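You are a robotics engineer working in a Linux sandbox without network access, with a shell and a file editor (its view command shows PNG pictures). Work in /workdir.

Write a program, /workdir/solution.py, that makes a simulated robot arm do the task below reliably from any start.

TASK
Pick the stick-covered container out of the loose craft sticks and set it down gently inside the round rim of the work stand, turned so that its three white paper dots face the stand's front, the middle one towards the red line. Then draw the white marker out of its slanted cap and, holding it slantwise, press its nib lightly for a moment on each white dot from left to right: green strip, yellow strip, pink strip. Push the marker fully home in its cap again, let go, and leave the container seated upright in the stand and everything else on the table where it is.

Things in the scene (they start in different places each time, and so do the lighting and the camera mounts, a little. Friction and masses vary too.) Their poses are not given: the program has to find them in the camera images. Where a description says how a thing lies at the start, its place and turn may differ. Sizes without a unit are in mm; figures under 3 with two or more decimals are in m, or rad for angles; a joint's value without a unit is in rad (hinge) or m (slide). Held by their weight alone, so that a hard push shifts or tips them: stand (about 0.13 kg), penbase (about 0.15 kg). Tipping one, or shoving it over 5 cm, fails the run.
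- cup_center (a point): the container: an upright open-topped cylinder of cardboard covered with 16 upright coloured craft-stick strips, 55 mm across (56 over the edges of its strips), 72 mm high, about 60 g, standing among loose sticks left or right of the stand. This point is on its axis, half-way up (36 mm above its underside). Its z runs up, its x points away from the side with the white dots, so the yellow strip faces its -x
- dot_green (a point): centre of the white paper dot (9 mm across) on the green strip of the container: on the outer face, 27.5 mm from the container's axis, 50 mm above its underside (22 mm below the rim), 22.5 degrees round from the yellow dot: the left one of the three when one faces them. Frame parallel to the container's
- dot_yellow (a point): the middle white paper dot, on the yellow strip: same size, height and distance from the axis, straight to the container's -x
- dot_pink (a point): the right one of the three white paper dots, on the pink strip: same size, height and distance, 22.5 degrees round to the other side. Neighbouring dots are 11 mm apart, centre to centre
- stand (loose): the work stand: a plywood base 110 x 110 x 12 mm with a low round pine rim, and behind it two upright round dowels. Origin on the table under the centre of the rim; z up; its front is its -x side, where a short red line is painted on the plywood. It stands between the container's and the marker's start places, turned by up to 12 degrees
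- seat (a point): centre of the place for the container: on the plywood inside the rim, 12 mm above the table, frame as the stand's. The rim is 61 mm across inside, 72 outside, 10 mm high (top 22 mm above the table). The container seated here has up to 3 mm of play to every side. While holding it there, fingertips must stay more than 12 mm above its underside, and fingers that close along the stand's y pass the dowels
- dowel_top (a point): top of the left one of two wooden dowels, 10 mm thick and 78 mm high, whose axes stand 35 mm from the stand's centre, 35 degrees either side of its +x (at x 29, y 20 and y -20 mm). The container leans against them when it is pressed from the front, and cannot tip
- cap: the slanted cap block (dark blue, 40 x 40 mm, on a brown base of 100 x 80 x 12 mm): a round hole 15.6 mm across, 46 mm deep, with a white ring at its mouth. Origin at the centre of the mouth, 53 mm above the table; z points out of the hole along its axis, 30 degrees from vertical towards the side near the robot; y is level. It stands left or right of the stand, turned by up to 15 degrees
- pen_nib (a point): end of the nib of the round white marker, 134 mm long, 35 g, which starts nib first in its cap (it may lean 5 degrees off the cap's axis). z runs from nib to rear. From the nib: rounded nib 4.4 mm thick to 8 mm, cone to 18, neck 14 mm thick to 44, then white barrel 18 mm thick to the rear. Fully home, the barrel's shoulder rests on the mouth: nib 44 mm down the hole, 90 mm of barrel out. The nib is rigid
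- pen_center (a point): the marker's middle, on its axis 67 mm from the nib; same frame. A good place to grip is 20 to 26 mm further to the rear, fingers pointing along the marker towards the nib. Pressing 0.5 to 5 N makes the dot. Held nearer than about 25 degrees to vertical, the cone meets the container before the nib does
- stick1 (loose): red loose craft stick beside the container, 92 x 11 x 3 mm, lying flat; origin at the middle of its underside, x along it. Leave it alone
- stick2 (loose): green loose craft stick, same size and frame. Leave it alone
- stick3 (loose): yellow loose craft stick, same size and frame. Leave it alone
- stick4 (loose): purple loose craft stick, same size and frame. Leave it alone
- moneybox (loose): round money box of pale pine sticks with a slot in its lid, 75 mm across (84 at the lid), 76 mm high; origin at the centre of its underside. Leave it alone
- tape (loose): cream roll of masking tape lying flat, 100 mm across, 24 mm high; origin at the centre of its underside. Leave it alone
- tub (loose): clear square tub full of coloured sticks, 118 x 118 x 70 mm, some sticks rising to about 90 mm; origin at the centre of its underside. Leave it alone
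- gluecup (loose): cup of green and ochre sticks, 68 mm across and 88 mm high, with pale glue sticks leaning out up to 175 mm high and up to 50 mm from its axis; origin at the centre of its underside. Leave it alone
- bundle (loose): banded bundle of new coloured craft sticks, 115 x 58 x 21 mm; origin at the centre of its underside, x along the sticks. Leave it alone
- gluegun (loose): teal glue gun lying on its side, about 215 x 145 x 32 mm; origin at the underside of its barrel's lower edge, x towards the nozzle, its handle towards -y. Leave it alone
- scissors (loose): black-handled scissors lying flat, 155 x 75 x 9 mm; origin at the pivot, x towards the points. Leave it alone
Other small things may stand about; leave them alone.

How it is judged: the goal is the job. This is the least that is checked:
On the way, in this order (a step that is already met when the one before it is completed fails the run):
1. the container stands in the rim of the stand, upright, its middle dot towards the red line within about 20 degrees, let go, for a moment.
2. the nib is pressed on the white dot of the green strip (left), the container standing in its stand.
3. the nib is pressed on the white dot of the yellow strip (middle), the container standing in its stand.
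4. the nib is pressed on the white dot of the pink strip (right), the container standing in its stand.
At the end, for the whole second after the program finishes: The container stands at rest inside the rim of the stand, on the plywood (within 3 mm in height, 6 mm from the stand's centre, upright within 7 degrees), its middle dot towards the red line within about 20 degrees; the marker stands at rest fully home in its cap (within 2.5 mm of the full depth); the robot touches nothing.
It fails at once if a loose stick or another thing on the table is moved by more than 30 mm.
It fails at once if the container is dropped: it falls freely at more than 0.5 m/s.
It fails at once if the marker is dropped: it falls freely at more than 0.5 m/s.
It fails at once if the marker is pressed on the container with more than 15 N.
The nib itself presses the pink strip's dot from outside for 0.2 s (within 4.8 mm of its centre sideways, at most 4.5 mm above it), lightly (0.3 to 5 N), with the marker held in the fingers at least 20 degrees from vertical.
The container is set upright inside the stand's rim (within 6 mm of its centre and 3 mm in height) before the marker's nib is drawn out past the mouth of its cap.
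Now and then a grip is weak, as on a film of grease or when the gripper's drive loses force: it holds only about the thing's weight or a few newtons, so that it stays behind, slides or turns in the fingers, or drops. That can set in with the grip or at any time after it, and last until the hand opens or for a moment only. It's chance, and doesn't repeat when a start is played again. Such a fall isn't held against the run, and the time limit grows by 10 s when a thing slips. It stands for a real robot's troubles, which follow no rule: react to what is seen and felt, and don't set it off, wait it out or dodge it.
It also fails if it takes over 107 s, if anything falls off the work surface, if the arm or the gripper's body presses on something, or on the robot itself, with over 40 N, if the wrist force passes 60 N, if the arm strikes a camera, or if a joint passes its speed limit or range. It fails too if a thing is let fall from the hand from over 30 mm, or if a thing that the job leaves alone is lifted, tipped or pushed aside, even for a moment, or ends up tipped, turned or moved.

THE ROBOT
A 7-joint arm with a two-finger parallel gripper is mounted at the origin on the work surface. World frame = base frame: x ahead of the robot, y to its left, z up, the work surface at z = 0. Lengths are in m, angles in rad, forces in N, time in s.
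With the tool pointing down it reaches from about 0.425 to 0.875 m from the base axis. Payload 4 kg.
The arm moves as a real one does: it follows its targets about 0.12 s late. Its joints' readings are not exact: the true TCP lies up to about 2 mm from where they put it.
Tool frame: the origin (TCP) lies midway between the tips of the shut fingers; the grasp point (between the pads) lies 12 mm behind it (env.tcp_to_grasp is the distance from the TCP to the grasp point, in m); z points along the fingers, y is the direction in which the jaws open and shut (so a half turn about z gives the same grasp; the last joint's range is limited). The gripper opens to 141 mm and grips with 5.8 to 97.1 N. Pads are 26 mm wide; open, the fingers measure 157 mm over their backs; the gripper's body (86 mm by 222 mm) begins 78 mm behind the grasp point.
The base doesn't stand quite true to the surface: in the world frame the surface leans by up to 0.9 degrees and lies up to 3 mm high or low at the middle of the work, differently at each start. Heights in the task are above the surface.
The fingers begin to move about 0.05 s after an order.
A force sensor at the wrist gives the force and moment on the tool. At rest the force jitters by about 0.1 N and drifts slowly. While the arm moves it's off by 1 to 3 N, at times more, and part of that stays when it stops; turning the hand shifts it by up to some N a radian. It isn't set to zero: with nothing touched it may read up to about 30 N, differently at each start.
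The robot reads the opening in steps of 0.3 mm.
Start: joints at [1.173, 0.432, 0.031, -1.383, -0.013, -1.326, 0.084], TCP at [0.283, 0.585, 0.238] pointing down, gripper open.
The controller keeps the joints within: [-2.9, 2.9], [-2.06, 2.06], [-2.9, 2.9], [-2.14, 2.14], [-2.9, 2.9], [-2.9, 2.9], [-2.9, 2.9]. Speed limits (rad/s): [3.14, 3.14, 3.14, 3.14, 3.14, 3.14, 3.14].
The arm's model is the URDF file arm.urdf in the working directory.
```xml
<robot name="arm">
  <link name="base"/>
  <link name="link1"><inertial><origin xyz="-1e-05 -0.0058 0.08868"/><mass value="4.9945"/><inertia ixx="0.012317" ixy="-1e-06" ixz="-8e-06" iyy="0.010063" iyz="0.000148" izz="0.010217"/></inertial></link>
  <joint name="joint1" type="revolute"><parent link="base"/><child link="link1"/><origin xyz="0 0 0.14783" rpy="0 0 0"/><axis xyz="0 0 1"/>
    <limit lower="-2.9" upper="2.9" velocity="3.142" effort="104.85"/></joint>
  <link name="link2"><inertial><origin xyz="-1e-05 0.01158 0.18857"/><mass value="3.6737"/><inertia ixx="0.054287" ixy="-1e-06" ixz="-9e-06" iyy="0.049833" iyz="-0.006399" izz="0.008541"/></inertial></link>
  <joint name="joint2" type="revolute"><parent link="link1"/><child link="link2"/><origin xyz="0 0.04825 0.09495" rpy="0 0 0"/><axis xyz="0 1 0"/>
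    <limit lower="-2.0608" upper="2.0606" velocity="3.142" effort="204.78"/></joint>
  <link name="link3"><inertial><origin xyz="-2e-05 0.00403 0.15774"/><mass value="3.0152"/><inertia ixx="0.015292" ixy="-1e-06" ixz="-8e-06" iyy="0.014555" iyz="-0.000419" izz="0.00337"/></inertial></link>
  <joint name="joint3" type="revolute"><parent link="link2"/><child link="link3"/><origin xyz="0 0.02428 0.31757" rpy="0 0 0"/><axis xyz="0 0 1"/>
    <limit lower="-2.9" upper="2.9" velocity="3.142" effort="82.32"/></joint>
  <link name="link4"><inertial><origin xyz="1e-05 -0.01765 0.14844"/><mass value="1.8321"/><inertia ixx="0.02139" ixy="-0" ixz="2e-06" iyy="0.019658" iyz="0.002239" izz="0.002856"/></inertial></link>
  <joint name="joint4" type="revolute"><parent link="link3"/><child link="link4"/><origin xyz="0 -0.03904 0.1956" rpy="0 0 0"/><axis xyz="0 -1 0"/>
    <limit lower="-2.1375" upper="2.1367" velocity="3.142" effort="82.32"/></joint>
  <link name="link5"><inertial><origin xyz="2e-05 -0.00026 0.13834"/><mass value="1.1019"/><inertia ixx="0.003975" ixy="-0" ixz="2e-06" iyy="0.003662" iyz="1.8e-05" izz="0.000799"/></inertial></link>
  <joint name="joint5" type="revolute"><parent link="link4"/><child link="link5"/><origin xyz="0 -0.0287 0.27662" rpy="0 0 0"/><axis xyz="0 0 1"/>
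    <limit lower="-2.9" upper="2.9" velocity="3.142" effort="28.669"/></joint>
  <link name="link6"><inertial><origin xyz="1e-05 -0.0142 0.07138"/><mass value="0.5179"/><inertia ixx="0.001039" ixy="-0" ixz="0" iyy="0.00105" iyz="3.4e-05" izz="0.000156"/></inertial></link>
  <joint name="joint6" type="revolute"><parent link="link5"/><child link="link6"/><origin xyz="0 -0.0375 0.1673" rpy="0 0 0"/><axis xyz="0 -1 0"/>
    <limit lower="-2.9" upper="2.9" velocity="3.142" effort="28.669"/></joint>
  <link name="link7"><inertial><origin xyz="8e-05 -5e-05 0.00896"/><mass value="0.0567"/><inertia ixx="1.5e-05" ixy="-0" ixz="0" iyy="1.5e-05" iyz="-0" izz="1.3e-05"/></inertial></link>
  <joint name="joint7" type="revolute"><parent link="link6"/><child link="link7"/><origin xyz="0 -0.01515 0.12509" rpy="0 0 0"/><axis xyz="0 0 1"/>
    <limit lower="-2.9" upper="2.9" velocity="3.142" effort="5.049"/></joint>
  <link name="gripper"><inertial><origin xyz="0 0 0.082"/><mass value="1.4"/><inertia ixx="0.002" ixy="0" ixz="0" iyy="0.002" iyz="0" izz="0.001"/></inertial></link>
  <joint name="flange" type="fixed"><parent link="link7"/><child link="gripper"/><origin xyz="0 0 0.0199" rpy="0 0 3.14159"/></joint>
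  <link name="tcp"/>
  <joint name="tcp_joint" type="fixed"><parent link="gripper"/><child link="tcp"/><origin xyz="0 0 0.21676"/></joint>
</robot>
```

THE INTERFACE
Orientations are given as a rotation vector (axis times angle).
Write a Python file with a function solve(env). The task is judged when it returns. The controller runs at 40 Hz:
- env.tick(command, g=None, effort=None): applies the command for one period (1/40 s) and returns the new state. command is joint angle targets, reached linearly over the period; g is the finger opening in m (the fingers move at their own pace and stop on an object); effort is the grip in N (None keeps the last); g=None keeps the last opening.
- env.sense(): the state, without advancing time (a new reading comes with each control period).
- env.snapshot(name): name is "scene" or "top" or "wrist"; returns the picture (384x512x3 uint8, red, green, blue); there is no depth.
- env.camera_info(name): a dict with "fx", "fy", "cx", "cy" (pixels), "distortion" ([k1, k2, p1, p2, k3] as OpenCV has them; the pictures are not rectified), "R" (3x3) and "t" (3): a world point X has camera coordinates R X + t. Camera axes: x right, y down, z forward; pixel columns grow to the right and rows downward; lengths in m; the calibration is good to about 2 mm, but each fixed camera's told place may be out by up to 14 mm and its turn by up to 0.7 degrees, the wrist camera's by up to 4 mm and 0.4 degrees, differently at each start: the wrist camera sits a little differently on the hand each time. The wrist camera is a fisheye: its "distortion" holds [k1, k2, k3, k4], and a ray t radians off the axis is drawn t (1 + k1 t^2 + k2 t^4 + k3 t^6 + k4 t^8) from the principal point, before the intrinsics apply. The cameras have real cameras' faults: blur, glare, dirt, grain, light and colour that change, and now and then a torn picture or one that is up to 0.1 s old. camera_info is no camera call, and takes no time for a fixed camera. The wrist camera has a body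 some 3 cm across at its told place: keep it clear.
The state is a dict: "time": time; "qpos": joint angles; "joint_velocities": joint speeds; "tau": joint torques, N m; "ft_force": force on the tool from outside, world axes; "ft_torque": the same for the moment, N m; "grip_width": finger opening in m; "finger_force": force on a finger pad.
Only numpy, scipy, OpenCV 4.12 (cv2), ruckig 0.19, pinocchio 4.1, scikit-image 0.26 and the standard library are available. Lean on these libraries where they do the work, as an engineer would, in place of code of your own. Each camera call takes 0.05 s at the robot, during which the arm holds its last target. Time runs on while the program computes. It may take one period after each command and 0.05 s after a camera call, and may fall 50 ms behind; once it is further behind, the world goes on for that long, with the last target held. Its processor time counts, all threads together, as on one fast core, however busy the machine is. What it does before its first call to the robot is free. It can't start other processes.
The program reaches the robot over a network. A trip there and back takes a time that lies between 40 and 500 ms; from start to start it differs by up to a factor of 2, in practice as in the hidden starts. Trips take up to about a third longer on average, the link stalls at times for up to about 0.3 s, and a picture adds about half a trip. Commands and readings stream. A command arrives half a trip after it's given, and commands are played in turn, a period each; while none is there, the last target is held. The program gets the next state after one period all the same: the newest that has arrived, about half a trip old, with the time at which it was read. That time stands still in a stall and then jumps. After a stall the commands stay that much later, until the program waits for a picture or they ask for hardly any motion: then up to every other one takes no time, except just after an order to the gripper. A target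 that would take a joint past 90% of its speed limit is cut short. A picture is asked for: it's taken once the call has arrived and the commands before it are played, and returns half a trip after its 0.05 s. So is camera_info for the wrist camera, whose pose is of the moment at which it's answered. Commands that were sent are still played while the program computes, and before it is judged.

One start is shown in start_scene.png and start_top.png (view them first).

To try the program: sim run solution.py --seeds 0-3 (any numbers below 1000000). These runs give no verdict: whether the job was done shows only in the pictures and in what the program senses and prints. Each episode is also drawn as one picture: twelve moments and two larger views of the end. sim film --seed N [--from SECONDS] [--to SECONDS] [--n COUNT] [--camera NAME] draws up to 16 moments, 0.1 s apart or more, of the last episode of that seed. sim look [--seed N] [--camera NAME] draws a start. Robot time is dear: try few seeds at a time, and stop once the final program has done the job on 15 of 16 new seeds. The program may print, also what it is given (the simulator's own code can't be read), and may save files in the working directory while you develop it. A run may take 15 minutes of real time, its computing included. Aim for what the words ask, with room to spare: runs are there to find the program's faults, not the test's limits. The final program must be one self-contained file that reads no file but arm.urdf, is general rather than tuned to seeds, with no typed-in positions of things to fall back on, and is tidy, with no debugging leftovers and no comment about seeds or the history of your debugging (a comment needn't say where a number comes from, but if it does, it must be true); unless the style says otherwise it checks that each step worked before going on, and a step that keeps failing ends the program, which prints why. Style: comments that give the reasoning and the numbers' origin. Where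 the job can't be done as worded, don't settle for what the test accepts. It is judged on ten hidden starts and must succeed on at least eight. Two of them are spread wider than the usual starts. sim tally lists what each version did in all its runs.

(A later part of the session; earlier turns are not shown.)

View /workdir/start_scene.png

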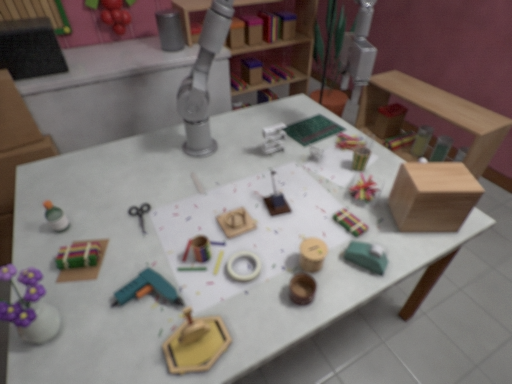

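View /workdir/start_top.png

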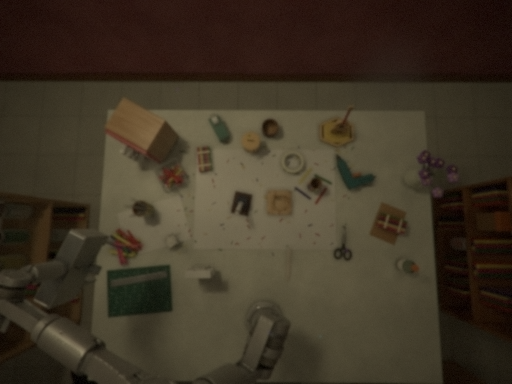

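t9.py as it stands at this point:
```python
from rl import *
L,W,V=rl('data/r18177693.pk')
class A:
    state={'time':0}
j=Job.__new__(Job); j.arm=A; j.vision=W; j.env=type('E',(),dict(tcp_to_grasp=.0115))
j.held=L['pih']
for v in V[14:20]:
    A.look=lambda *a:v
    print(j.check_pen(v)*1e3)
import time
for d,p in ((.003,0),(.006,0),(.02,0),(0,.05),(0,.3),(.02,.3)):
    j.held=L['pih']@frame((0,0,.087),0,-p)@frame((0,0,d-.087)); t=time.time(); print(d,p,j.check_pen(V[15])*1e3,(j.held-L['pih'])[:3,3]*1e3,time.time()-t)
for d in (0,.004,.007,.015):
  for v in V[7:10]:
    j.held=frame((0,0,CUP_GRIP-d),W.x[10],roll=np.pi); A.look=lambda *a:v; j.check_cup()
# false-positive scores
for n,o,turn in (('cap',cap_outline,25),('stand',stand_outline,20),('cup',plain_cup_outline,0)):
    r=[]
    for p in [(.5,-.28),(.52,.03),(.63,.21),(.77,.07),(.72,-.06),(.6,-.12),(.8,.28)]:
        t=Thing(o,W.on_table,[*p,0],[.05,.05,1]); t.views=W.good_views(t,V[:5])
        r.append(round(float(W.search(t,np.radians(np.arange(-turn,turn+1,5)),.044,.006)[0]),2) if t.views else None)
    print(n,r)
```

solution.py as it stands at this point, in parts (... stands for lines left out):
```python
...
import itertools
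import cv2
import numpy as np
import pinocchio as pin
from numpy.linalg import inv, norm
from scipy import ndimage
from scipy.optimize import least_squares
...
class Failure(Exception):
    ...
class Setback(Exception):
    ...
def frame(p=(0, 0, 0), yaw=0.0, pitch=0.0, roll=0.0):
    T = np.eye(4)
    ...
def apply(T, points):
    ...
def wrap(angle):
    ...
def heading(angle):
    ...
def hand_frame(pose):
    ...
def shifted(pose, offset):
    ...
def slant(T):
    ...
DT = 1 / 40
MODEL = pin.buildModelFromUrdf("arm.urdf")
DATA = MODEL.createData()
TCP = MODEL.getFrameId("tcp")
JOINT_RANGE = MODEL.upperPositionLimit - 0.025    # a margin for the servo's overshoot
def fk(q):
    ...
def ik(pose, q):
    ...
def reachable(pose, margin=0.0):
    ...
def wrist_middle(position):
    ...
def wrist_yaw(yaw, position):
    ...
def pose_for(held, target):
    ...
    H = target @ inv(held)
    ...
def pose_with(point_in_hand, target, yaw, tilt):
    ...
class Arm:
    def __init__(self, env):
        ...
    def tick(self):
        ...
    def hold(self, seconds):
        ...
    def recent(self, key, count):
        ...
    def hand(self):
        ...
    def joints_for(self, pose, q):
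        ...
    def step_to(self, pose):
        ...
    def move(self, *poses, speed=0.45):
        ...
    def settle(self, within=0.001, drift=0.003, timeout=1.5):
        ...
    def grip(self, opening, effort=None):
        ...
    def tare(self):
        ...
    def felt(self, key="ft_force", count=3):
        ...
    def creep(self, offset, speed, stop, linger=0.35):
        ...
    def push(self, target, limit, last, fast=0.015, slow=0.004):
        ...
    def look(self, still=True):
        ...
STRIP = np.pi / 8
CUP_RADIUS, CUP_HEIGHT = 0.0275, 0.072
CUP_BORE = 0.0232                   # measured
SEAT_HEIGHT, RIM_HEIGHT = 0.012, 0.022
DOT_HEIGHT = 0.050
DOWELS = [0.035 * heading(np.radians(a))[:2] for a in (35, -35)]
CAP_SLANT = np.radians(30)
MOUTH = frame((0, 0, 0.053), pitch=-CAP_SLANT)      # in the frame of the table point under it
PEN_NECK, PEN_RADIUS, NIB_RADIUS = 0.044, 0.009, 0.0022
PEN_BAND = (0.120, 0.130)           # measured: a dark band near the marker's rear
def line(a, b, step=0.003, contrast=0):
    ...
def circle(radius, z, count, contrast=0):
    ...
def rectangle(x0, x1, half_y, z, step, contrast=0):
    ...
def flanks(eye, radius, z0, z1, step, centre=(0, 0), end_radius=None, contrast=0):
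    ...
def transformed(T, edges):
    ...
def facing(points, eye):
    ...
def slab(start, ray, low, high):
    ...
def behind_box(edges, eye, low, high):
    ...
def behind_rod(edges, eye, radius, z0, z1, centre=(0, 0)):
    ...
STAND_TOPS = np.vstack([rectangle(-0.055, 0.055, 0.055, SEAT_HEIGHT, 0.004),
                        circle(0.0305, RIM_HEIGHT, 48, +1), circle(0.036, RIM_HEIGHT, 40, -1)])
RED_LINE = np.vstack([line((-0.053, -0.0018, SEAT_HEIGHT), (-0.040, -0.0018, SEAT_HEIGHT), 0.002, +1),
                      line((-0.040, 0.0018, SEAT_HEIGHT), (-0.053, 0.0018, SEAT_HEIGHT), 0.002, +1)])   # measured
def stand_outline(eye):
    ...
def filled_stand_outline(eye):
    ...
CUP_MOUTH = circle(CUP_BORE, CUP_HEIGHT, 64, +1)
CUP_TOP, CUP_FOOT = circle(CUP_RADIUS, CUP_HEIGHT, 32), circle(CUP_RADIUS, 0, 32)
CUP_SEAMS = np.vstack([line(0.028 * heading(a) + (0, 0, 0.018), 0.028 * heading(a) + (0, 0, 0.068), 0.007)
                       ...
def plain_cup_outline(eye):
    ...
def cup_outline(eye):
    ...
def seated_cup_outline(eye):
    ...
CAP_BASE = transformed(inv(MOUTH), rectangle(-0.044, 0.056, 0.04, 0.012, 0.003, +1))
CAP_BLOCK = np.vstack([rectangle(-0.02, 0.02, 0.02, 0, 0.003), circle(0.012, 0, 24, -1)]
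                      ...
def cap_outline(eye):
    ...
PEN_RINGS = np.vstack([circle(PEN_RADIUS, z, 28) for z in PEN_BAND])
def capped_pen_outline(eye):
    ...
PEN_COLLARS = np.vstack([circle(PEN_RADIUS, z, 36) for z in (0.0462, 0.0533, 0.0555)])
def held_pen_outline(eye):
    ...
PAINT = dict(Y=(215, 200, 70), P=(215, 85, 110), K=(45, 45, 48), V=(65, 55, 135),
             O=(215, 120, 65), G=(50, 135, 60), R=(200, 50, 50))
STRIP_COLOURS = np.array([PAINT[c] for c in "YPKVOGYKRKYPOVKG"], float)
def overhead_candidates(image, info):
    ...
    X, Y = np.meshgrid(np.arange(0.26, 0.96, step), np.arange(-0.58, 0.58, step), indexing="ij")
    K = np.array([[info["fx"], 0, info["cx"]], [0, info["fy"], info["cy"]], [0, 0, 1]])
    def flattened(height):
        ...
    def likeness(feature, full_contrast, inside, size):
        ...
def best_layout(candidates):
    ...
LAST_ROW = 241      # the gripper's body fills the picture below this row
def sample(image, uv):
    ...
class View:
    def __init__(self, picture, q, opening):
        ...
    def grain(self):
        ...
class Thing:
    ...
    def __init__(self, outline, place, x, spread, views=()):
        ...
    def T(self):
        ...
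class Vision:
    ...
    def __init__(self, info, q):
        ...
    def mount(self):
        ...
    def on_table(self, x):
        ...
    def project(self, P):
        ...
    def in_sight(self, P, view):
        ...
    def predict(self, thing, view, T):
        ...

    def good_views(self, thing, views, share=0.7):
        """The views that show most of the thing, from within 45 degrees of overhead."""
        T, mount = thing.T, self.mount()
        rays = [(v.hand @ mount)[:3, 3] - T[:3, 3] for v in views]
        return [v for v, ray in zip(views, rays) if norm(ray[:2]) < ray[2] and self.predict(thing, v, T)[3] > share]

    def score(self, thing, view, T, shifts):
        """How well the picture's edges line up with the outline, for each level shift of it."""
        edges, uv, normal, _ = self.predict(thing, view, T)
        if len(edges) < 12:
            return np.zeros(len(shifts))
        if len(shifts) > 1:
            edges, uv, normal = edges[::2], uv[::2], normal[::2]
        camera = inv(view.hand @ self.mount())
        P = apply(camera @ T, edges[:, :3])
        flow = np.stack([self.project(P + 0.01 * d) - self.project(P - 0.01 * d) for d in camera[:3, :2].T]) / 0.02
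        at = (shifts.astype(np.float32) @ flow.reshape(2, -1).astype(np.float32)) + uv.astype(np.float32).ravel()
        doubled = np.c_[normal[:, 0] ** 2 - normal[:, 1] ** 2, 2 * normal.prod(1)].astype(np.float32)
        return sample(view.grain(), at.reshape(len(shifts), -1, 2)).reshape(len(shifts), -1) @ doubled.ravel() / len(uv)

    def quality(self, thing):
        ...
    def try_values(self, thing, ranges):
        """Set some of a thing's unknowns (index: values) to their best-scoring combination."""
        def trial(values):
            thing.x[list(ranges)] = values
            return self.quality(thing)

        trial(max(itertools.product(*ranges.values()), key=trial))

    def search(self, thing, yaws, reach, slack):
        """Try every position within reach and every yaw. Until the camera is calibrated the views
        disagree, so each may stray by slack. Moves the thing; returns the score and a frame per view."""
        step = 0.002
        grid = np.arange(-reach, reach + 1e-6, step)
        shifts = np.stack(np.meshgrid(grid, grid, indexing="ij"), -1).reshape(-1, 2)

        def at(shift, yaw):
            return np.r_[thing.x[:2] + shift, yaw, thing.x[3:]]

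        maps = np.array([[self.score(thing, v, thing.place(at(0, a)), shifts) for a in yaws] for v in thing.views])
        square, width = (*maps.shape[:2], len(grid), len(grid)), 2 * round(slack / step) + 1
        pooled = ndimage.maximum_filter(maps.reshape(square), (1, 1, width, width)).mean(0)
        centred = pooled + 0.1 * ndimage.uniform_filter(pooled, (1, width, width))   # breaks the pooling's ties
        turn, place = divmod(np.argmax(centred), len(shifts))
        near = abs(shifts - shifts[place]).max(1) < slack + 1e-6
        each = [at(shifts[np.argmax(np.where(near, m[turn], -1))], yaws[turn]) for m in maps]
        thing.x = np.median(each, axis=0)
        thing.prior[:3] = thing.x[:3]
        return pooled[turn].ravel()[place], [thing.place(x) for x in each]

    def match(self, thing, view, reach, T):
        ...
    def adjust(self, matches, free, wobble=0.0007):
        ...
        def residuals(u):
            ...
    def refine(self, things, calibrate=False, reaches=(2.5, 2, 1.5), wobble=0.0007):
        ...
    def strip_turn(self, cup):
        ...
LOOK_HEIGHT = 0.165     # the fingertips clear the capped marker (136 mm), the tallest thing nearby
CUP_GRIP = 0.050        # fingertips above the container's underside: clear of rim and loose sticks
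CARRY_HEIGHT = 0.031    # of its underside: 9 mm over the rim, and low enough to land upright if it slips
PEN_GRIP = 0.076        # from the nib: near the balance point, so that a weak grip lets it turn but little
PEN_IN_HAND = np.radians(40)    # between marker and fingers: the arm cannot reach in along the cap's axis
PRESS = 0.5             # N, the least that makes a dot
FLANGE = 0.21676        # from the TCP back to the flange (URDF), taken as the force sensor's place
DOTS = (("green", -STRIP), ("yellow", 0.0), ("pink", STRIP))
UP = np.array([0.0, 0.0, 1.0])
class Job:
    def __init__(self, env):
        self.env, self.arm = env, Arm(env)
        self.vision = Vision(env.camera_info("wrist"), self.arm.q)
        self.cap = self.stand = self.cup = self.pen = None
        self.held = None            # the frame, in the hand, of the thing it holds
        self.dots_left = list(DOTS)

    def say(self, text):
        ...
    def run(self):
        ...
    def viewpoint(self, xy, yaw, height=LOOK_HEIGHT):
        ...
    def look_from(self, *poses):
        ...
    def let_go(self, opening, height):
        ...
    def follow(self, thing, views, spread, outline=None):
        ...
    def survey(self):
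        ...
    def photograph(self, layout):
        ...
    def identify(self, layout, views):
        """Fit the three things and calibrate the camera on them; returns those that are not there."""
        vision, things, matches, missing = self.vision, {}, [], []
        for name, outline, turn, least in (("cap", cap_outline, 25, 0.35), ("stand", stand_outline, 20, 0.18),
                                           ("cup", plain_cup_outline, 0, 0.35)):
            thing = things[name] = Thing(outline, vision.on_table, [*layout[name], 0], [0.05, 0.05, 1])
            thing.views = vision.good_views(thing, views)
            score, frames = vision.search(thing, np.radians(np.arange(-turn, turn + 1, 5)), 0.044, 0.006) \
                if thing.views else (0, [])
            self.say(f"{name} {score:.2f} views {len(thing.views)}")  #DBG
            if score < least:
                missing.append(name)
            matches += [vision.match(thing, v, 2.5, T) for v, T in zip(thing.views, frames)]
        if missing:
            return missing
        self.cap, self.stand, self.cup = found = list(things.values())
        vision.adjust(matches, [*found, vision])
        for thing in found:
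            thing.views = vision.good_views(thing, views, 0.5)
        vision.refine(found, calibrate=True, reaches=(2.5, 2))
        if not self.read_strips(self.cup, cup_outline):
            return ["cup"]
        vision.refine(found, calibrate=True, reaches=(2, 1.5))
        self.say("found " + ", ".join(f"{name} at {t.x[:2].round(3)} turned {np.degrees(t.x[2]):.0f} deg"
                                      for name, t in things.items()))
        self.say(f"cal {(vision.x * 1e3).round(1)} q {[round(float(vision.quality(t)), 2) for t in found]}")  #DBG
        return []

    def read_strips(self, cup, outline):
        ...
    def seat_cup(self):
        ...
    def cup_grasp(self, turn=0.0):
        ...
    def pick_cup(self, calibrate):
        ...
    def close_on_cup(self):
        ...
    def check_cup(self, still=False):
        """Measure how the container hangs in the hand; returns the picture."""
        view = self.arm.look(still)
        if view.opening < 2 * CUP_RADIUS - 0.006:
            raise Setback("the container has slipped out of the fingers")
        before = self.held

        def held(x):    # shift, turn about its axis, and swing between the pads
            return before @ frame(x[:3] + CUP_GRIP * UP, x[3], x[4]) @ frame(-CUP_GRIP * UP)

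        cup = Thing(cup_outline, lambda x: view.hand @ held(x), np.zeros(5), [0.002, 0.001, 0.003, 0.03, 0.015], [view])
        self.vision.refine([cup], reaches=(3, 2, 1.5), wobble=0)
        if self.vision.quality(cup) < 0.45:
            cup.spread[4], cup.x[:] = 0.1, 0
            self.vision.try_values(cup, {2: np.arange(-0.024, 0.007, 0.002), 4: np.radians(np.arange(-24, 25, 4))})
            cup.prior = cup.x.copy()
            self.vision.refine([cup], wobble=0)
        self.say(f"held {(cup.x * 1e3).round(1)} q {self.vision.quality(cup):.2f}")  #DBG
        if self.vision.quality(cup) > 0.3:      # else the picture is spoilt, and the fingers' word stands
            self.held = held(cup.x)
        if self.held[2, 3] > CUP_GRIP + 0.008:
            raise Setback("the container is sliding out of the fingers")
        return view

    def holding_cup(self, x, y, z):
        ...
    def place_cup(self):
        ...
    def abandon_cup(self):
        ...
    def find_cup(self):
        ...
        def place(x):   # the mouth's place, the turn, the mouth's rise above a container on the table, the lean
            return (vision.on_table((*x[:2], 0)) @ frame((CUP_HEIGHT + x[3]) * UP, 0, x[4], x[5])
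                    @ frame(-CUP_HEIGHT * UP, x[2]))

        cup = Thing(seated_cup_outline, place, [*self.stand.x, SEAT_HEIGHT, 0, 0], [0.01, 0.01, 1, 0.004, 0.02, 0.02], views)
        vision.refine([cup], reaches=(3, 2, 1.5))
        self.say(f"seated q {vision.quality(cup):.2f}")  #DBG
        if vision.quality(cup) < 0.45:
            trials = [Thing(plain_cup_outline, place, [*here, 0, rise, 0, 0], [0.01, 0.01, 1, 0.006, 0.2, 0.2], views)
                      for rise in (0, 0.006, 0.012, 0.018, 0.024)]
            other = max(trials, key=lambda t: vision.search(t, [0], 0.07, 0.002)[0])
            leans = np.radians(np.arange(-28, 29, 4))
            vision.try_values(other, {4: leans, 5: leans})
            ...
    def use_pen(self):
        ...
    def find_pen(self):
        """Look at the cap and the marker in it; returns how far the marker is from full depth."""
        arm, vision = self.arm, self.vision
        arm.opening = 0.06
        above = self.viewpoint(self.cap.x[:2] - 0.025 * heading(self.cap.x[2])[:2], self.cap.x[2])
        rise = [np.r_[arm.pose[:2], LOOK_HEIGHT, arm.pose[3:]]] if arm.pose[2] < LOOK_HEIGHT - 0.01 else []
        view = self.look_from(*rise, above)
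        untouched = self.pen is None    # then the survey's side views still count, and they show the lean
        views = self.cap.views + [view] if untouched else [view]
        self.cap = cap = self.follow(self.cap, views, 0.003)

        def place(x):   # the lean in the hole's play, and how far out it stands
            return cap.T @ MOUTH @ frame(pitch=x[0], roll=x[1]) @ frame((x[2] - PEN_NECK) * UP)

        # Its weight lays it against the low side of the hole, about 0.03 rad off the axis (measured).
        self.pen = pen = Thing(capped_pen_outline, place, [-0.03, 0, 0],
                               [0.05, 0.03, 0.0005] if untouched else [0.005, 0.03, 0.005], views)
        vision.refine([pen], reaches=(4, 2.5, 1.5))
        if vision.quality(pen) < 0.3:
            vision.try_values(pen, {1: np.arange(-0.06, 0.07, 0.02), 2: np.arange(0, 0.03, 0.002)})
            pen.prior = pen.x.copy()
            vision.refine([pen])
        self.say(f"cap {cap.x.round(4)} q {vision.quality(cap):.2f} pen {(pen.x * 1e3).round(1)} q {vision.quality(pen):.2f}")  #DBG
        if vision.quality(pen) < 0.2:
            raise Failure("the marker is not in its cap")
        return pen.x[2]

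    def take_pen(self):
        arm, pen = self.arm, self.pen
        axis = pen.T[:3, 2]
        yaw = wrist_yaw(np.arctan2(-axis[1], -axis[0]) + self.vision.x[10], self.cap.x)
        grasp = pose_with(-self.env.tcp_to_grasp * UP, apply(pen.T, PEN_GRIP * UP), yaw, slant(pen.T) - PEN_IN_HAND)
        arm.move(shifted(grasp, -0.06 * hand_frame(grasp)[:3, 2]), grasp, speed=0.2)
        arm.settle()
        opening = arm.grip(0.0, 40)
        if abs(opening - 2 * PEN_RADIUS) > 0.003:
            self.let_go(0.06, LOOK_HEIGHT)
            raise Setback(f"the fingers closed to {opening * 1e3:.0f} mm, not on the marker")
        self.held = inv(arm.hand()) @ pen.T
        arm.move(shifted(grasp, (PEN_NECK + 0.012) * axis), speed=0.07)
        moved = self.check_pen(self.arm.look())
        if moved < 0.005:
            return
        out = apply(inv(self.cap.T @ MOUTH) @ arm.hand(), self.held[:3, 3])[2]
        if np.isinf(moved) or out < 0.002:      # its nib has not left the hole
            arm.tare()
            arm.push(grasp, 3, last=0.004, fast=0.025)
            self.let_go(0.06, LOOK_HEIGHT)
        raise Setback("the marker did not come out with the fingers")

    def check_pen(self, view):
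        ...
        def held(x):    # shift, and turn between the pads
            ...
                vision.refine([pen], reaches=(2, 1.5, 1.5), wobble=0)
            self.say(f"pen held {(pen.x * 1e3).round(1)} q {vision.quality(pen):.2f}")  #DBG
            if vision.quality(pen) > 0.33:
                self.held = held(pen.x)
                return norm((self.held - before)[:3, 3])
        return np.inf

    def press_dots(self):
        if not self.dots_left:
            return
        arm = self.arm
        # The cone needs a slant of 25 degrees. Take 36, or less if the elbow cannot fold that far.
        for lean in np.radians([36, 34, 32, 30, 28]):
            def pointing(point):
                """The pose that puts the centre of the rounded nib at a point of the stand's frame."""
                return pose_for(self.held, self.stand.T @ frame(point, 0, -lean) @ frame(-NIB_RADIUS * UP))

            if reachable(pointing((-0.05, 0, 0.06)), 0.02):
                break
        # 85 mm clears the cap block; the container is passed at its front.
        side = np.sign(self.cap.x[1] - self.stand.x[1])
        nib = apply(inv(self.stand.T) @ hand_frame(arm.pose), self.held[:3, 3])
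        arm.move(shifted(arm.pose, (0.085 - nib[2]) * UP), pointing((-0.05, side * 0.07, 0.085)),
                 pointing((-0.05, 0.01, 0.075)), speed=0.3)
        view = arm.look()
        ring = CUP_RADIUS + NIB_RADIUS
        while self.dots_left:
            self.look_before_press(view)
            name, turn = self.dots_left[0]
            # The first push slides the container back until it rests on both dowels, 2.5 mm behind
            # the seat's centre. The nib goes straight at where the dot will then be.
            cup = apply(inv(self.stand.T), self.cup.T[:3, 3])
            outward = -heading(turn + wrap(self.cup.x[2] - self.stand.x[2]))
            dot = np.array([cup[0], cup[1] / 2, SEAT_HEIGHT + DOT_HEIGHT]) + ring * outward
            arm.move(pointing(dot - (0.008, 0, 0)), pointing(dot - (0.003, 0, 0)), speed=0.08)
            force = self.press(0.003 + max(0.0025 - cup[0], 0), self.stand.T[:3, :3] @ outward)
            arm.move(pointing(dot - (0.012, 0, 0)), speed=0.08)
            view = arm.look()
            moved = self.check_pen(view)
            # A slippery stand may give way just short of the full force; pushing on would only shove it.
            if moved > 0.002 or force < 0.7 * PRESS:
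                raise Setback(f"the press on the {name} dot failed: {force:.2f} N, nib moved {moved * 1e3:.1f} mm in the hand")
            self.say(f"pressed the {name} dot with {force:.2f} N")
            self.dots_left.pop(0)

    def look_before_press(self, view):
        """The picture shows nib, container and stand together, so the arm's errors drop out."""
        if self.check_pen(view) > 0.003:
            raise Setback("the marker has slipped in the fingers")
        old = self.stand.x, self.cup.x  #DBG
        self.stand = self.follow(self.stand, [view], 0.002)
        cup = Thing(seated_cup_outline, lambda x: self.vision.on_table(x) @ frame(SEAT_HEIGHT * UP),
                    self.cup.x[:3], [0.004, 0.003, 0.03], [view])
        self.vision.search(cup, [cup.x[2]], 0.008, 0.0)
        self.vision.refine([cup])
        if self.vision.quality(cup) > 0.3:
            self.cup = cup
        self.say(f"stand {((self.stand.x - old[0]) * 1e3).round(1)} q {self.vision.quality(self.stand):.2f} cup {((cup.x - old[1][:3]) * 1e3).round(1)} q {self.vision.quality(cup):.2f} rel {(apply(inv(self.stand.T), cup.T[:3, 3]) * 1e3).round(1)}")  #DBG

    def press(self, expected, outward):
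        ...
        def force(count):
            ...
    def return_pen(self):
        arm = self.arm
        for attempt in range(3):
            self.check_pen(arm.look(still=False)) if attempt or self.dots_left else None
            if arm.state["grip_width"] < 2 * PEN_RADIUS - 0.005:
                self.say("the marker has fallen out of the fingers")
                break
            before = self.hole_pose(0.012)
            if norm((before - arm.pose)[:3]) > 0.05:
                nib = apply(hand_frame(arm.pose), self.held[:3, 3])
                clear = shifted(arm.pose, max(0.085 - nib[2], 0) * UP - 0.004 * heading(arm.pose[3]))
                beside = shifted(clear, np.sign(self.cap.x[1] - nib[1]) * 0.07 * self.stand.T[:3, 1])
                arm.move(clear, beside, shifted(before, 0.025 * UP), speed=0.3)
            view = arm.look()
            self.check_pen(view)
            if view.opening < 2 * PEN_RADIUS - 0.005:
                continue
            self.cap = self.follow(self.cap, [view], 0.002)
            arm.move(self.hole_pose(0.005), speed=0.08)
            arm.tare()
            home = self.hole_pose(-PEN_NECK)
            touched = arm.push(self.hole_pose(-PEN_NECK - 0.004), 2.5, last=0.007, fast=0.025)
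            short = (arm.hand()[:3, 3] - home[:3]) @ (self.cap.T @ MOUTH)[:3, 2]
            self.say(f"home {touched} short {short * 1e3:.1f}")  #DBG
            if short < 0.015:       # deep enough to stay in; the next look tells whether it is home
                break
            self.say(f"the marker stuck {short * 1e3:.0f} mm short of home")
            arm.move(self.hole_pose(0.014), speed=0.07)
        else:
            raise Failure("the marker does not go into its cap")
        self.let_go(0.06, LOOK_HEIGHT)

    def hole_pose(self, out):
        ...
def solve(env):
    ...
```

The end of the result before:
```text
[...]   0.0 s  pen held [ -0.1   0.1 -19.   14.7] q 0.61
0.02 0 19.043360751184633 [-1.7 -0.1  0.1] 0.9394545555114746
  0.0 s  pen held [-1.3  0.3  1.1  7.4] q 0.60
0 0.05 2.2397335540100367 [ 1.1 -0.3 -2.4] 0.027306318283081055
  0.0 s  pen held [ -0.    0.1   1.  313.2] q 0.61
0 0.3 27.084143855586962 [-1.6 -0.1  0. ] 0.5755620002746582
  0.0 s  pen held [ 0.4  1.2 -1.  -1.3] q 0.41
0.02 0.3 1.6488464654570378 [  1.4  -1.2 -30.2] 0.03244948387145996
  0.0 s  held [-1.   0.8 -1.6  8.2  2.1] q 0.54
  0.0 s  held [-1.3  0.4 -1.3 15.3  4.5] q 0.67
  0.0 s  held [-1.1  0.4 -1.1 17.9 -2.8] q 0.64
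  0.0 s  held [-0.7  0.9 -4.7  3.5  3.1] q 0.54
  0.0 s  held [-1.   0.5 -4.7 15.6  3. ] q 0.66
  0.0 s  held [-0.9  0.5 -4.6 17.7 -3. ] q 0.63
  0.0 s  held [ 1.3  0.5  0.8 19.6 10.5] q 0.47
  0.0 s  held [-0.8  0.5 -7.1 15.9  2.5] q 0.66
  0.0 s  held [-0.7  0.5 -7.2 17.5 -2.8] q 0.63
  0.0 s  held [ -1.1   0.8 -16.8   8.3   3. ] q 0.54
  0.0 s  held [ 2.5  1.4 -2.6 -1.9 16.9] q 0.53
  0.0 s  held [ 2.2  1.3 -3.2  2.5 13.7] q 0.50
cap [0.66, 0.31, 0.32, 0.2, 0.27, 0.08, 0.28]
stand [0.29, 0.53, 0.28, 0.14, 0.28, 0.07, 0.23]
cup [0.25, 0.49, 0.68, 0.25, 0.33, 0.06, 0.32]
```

```bash
cd /workdir; cat > ed.py <<'E'
s=open('solution.py').read()
def rep(a,b):
    global s
    assert s.count(a)==1,(s.count(a),a)
    s=s.replace(a,b)
def between(a,b,new):
    global s
    i=s.index(a); j=s.index(b,i); s=s[:i]+new+s[j:]
def save(): open('solution.py','w').write(s)
E
python3 - <<'E'
from ed import *
between("    def score(self","    def search(self",'''    @staticmethod
    def agreement(view, at, normal):
        """For each row of pixel positions, how well the picture's edges there run as the outline's do."""
        doubled = np.c_[normal[:, 0] ** 2 - normal[:, 1] ** 2, 2 * normal.prod(1)].astype(np.float32)
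        return sample(view.grain(), at).reshape(len(at), -1) @ doubled.ravel() / max(len(normal), 20)

    def quality(self, thing):
        """About 0.6 for an outline in its place, and up to about 0.3 for one laid over clutter."""
        seen = [(v, self.predict(thing, v, thing.T)) for v in thing.views]
        return float(np.mean([self.agreement(v, uv[None], normal)[0] if len(uv) else 0
                              for v, (_, uv, normal, _) in seen] or [0]))

    def shifted_scores(self, thing, view, T, shifts):
        """The agreement for each level shift of a frame, with the projection linearised."""
        edges, uv, normal = (a[::2] for a in self.predict(thing, view, T)[:3])
        if not len(edges):
            return np.zeros(len(shifts))
        camera = inv(view.hand @ self.mount())
        P = apply(camera @ T, edges[:, :3])
        flow = np.stack([self.project(P + 0.01 * d) - self.project(P - 0.01 * d) for d in camera[:3, :2].T]) / 0.02
        at = shifts.astype(np.float32) @ flow.reshape(2, -1).astype(np.float32) + uv.astype(np.float32).ravel()
        return self.agreement(view, at.reshape(len(shifts), -1, 2), normal)

    def scan(self, thing, outer, outer_values, inner, inner_values):
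        """Set two of a thing's unknowns, given by index, to their best pair of values, and centre
        the prior there. The edges in sight are worked out once for each outer value."""
        best, best_score = thing.x, -np.inf
        for value in outer_values:
            thing.x[outer] = value
            trials = np.tile(thing.x, (len(inner_values), 1))
            trials[:, inner] = inner_values
            frames, scores = np.array([thing.place(x) for x in trials]), np.zeros(len(trials))
            for view in thing.views:
                edges, _, normal, _ = self.predict(thing, view, thing.T)
                if len(edges):
                    A = inv(view.hand @ self.mount()) @ frames
                    P = edges[:, :3] @ A[:, :3, :3].transpose(0, 2, 1) + A[:, None, :3, 3]
                    scores += self.agreement(view, self.project(P), normal)
            if scores.max() > best_score:
                best, best_score = trials[scores.argmax()], scores.max()
        thing.x, thing.prior = best.copy(), best.copy()

''')
rep("[[self.score(thing, v, thing.place(at(0, a)), shifts) for a in yaws] for v in thing.views])","[[self.shifted_scores(thing, v, thing.place(at(0, a)), shifts) for a in yaws]\n                         for v in thing.views])")
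between("        cup = Thing(cup_outline, lambda x: view.hand","        if self.held[2, 3] >",'''        vision = self.vision
        firm, loose = (Thing(cup_outline, lambda x: view.hand @ held(x), np.zeros(5), [0.002, 0.001, 0.003, 0.03, swing], [view])
                       for swing in (0.015, 0.08))
        vision.scan(loose, 4, np.radians(np.arange(-24, 25, 4)), 2, np.arange(-0.024, 0.007, 0.0015))
        for cup in (firm, loose):
            vision.refine([cup], reaches=(3, 2, 1.5), wobble=0)
        cup = loose if vision.quality(loose) > vision.quality(firm) + 0.05 else firm
        self.say(f"held {(cup.x * 1e3).round(1)} q {vision.quality(firm):.2f} {vision.quality(loose):.2f}")  #DBG
        if vision.quality(cup) > 0.3:       # else the picture is spoilt, and the fingers' word stands
            self.held = held(cup.x)
''')
rep("vision.try_values(other, {4: leans, 5: leans})","vision.scan(other, 4, leans, 5, leans)")
rep("""            vision.try_values(pen, {1: np.arange(-0.06, 0.07, 0.02), 2: np.arange(0, 0.03, 0.002)})
            pen.prior = pen.x.copy()
""","""            vision.scan(pen, 1, np.arange(-0.06, 0.07, 0.02), 2, np.arange(0, 0.03, 0.001))
""")
rep('("cap", cap_outline, 25, 0.35), ("stand", stand_outline, 20, 0.18)','("cap", cap_outline, 25, 0.4), ("stand", stand_outline, 20, 0.18)')
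between("        moved = self.check_pen(self.arm.look())","    def press_dots",'''        if self.pen_is_firm(arm.look(still=False), 0.005):     # a rough check: the dark neck is over the dark block
            return
        out = apply(inv(self.cap.T @ MOUTH) @ arm.hand(), self.held[:3, 3])[2]
        if not self.pen_in_sight or out < 0.002:        # its nib has not left the hole
            arm.tare()
            arm.push(grasp, 3, last=0.004, fast=0.025)
            self.let_go(0.06, LOOK_HEIGHT)
        raise Setback("the marker did not come out with the fingers")

    def pen_is_firm(self, view, tolerance, adopt=False):
        """Whether the marker still lies in the hand as last measured. If not, self.held is set to
        how it has slid and turned. With adopt, a firm marker's place is refined by the picture."""
        vision, before = self.vision, self.held
        pivot = -(before[:3, 3] + self.env.tcp_to_grasp * UP) @ before[:3, 2] * UP     # where the pads hold it

        def held(x):    # shift, and turn between the pads
            return before @ frame(pivot, 0, x[3]) @ frame(x[:3] - pivot)

        def fitted(view):
            firm, loose = (Thing(held_pen_outline, lambda x: view.hand @ held(x), np.zeros(4), spread, [view])
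                           for spread in ([0.0015, 0.001, 0.001, 0.008], [0.0005, 0.001, 0.005, 0.05]))
            vision.scan(loose, 3, np.radians(np.arange(-10, 46, 2)), 2, np.arange(pivot[2] - 0.14, 0.012, 0.0015))
            for pen in (firm, loose):
                vision.refine([pen], reaches=(2.5, 1.5, 1.5), wobble=0)
            # One camera sees a shift across its line of sight far better than one along it.
            ray = before[:3, 3] - vision.mount()[:3, 3]
            moves = [norm(np.cross((held(pen.x) - before)[:3, 3], ray / norm(ray))) for pen in (firm, loose)]
            scores = vision.quality(firm), vision.quality(loose)
            self.say(f"pen held {(firm.x * 1e3).round(1)} {(loose.x * 1e3).round(1)} q {np.round(scores, 2)} moves {np.round(moves, 4) * 1e3}")  #DBG
            if moves[0] < tolerance and scores[0] > max(scores[1] - 0.08, 0.25):
                return True, firm
            return moves[1] < tolerance and scores[1] > 0.25, loose

        self.pen_in_sight = False
        if view.opening < 2 * PEN_RADIUS - 0.005:
            return False
        firm, pen = fitted(view)
        if not firm:        # one picture may be torn or blurred
            firm, pen = fitted(self.arm.look())
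        self.pen_in_sight = firm or vision.quality(pen) > 0.35
        if self.pen_in_sight and (adopt or not firm):
            self.held = held(pen.x)
        return firm

''')
rep('''        view = arm.look()
        ring = CUP_RADIUS''','''        view = arm.look()
        if not self.pen_is_firm(view, 0.0035, adopt=True):
            raise Setback("the marker has slipped in the fingers")
        ring = CUP_RADIUS''')
between("            moved = self.check_pen(view)","            self.say(f\"pressed",'''            if not self.pen_is_firm(view, 0.0015):
                raise Setback(f"the marker slipped in the fingers at the {name} dot")
            # A slippery stand may give way just short of the full force; pushing on would only shove it.
            if force < 0.7 * PRESS:
                raise Setback(f"the press on the {name} dot reached only {force:.2f} N")
''')
rep('''        if self.check_pen(view) > 0.003:
            raise Setback("the marker has slipped in the fingers")
        old =''','''        old =''')
between("            self.check_pen(arm.look(still=False)) if","            if arm.state","")
rep("            self.check_pen(view)\n","            self.pen_is_firm(view, 0.004)\n")
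rep("        self.dots_left = list","        self.pen_in_sight = False\n        self.dots_left = list")
save()
E
python3 - <<'E'
s=open('t9.py').read()
s=s.replace("print(j.check_pen(v)*1e3)","print(j.pen_is_firm(v,.0035,v is V[15]))").replace("j.check_pen(V[15])*1e3","j.pen_is_firm(V[15],.0015)").replace("A.look=lambda *a:v\n    print","A.look=lambda *a,**k:v\n    print")
s=s.replace("import time","import time; ref=j.held.copy(); A.look=lambda *a,**k:V[15]").replace("j.held=L['pih']@frame((0,0,.087)","j.held=ref@frame((0,0,.087)").replace("(j.held-L['pih'])","(j.held-ref)")
s=s[:s.index('# false')]
open('t9.py','w').write(s)
E
python3 t9.py
```

```text
  0.0 s  pen held [-0.8  0.1  0.6 -1.9] [-0.  -0.1  0.6 31.5] q [0.4 0.4] moves [0.9 2.4]
True
  0.0 s  pen held [-1.1  0.   0.4  3. ] [-0.   0.1  1.  16.6] q [0.6 0.6] moves [1.3 1.7]
True
  0.0 s  pen held [ 0.1  0.   0.  -1.7] [-0.  0.  0. -5.] q [0.6 0.6] moves [0.1 0.3]
True
  0.0 s  pen held [-0.   0.  -0.  -0.1] [-0.  -0.1 -0.4 19.2] q [0.6 0.6] moves [0.  0.9]
True
  0.0 s  pen held [-0.  -0.  -0.  -0.1] [-0.  -0.  -0.2  5.2] q [0.6 0.6] moves [0.  0.2]
True
  0.0 s  pen held [ 0.3  0.1  0.1 -3.7] [ -0.    0.1   0.1 -16. ] q [0.4 0.4] moves [0.3 0.8]
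True
  0.0 s  pen held [ 1.8  0.2 -1.5  1.8] [-0.  -0.  -3.2 10.1] q [0.6 0.6] moves [2.2 1.7]
  0.0 s  pen held [ 1.8  0.2 -1.5  1.8] [-0.  -0.  -3.2 10.1] q [0.6 0.6] moves [2.2 1.7]
0.003 0 False [-0.5  0.   0.7] 0.23405933380126953
  0.0 s  pen held [-0.4  0.2  0.3 -1.1] [-0.  -0.  -6.2  9.7] q [0.3 0.6] moves [0.5 4. ]
  0.0 s  pen held [-0.4  0.2  0.3 -1.1] [-0.  -0.  -6.2  9.7] q [0.3 0.6] moves [0.5 4. ]
0.006 0 False [-0.5  0.   0.7] 0.1474461555480957
  0.0 s  pen held [ 1.3  0.3 -0.7 -1.6] [ -0.   -0.  -20.2   9.7] q [0.2 0.6] moves [ 1.5 14.8]
  0.0 s  pen held [ 1.3  0.3 -0.7 -1.6] [ -0.   -0.  -20.2   9.7] q [0.2 0.6] moves [ 1.5 14.8]
0.02 0 False [-0.5  0.   0.7] 0.15620660781860352
  0.0 s  pen held [-1.1  0.2  0.1  5.7] [-0.  -0.  -0.2 57.5] q [0.6 0.6] moves [1.2 3.3]
0 0.05 True [ 3.3 -0.  -2.9] 0.07033109664916992
  0.0 s  pen held [-0.6 -0.1  0.4  2. ] [ -0.   -0.   -0.1 311. ] q [0.2 0.6] moves [ 0.7 17. ]
  0.0 s  pen held [-0.6 -0.1  0.4  2. ] [ -0.   -0.   -0.1 311. ] q [0.2 0.6] moves [ 0.7 17. ]
0 0.3 False [-0.5  0.   0.6] 0.16659879684448242
  0.0 s  pen held [ 1.5  1.1 -1.5 -2.5] [ -0.   -0.  -20.  307.2] q [0.4 0.6] moves [2.3 3.7]
  0.0 s  pen held [ 1.5  1.1 -1.5 -2.5] [ -0.   -0.  -20.  307.2] q [0.4 0.6] moves [2.3 3.7]
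0.02 0.3 False [-0.4  0.   0.3] 0.16896939277648926
  0.0 s  held [-1.   0.8 -1.6  8.2  2.1] q 0.54 0.54
  0.0 s  held [-1.3  0.4 -1.3 15.3  4.5] q 0.67 0.67
  0.0 s  held [-1.1  0.4 -1.1 17.9 -2.8] q 0.64 0.64
  0.0 s  held [-0.7  0.9 -4.7  3.5  3.1] q 0.54 0.54
  0.0 s  held [-1.   0.5 -4.7 15.6  3. ] q 0.66 0.67
  0.0 s  held [-0.9  0.5 -4.6 17.7 -3. ] q 0.63 0.64
  0.0 s  held [ 1.3  0.5  0.8 19.6 10.5] q 0.47 0.50
  0.0 s  held [-0.8  0.5 -7.1 15.9  2.5] q 0.66 0.67
  0.0 s  held [-0.7  0.5 -7.2 17.5 -2.8] q 0.63 0.64
  0.0 s  held [  1.4   1.6  -2.8 -15.7   1. ] q 0.44 0.43
  0.0 s  held [ -1.6   0.4 -16.5  13.3  13.3] q 0.53 0.67
  0.0 s  held [ -0.9   0.4 -15.8  19.1  -7. ] q 0.50 0.64
```

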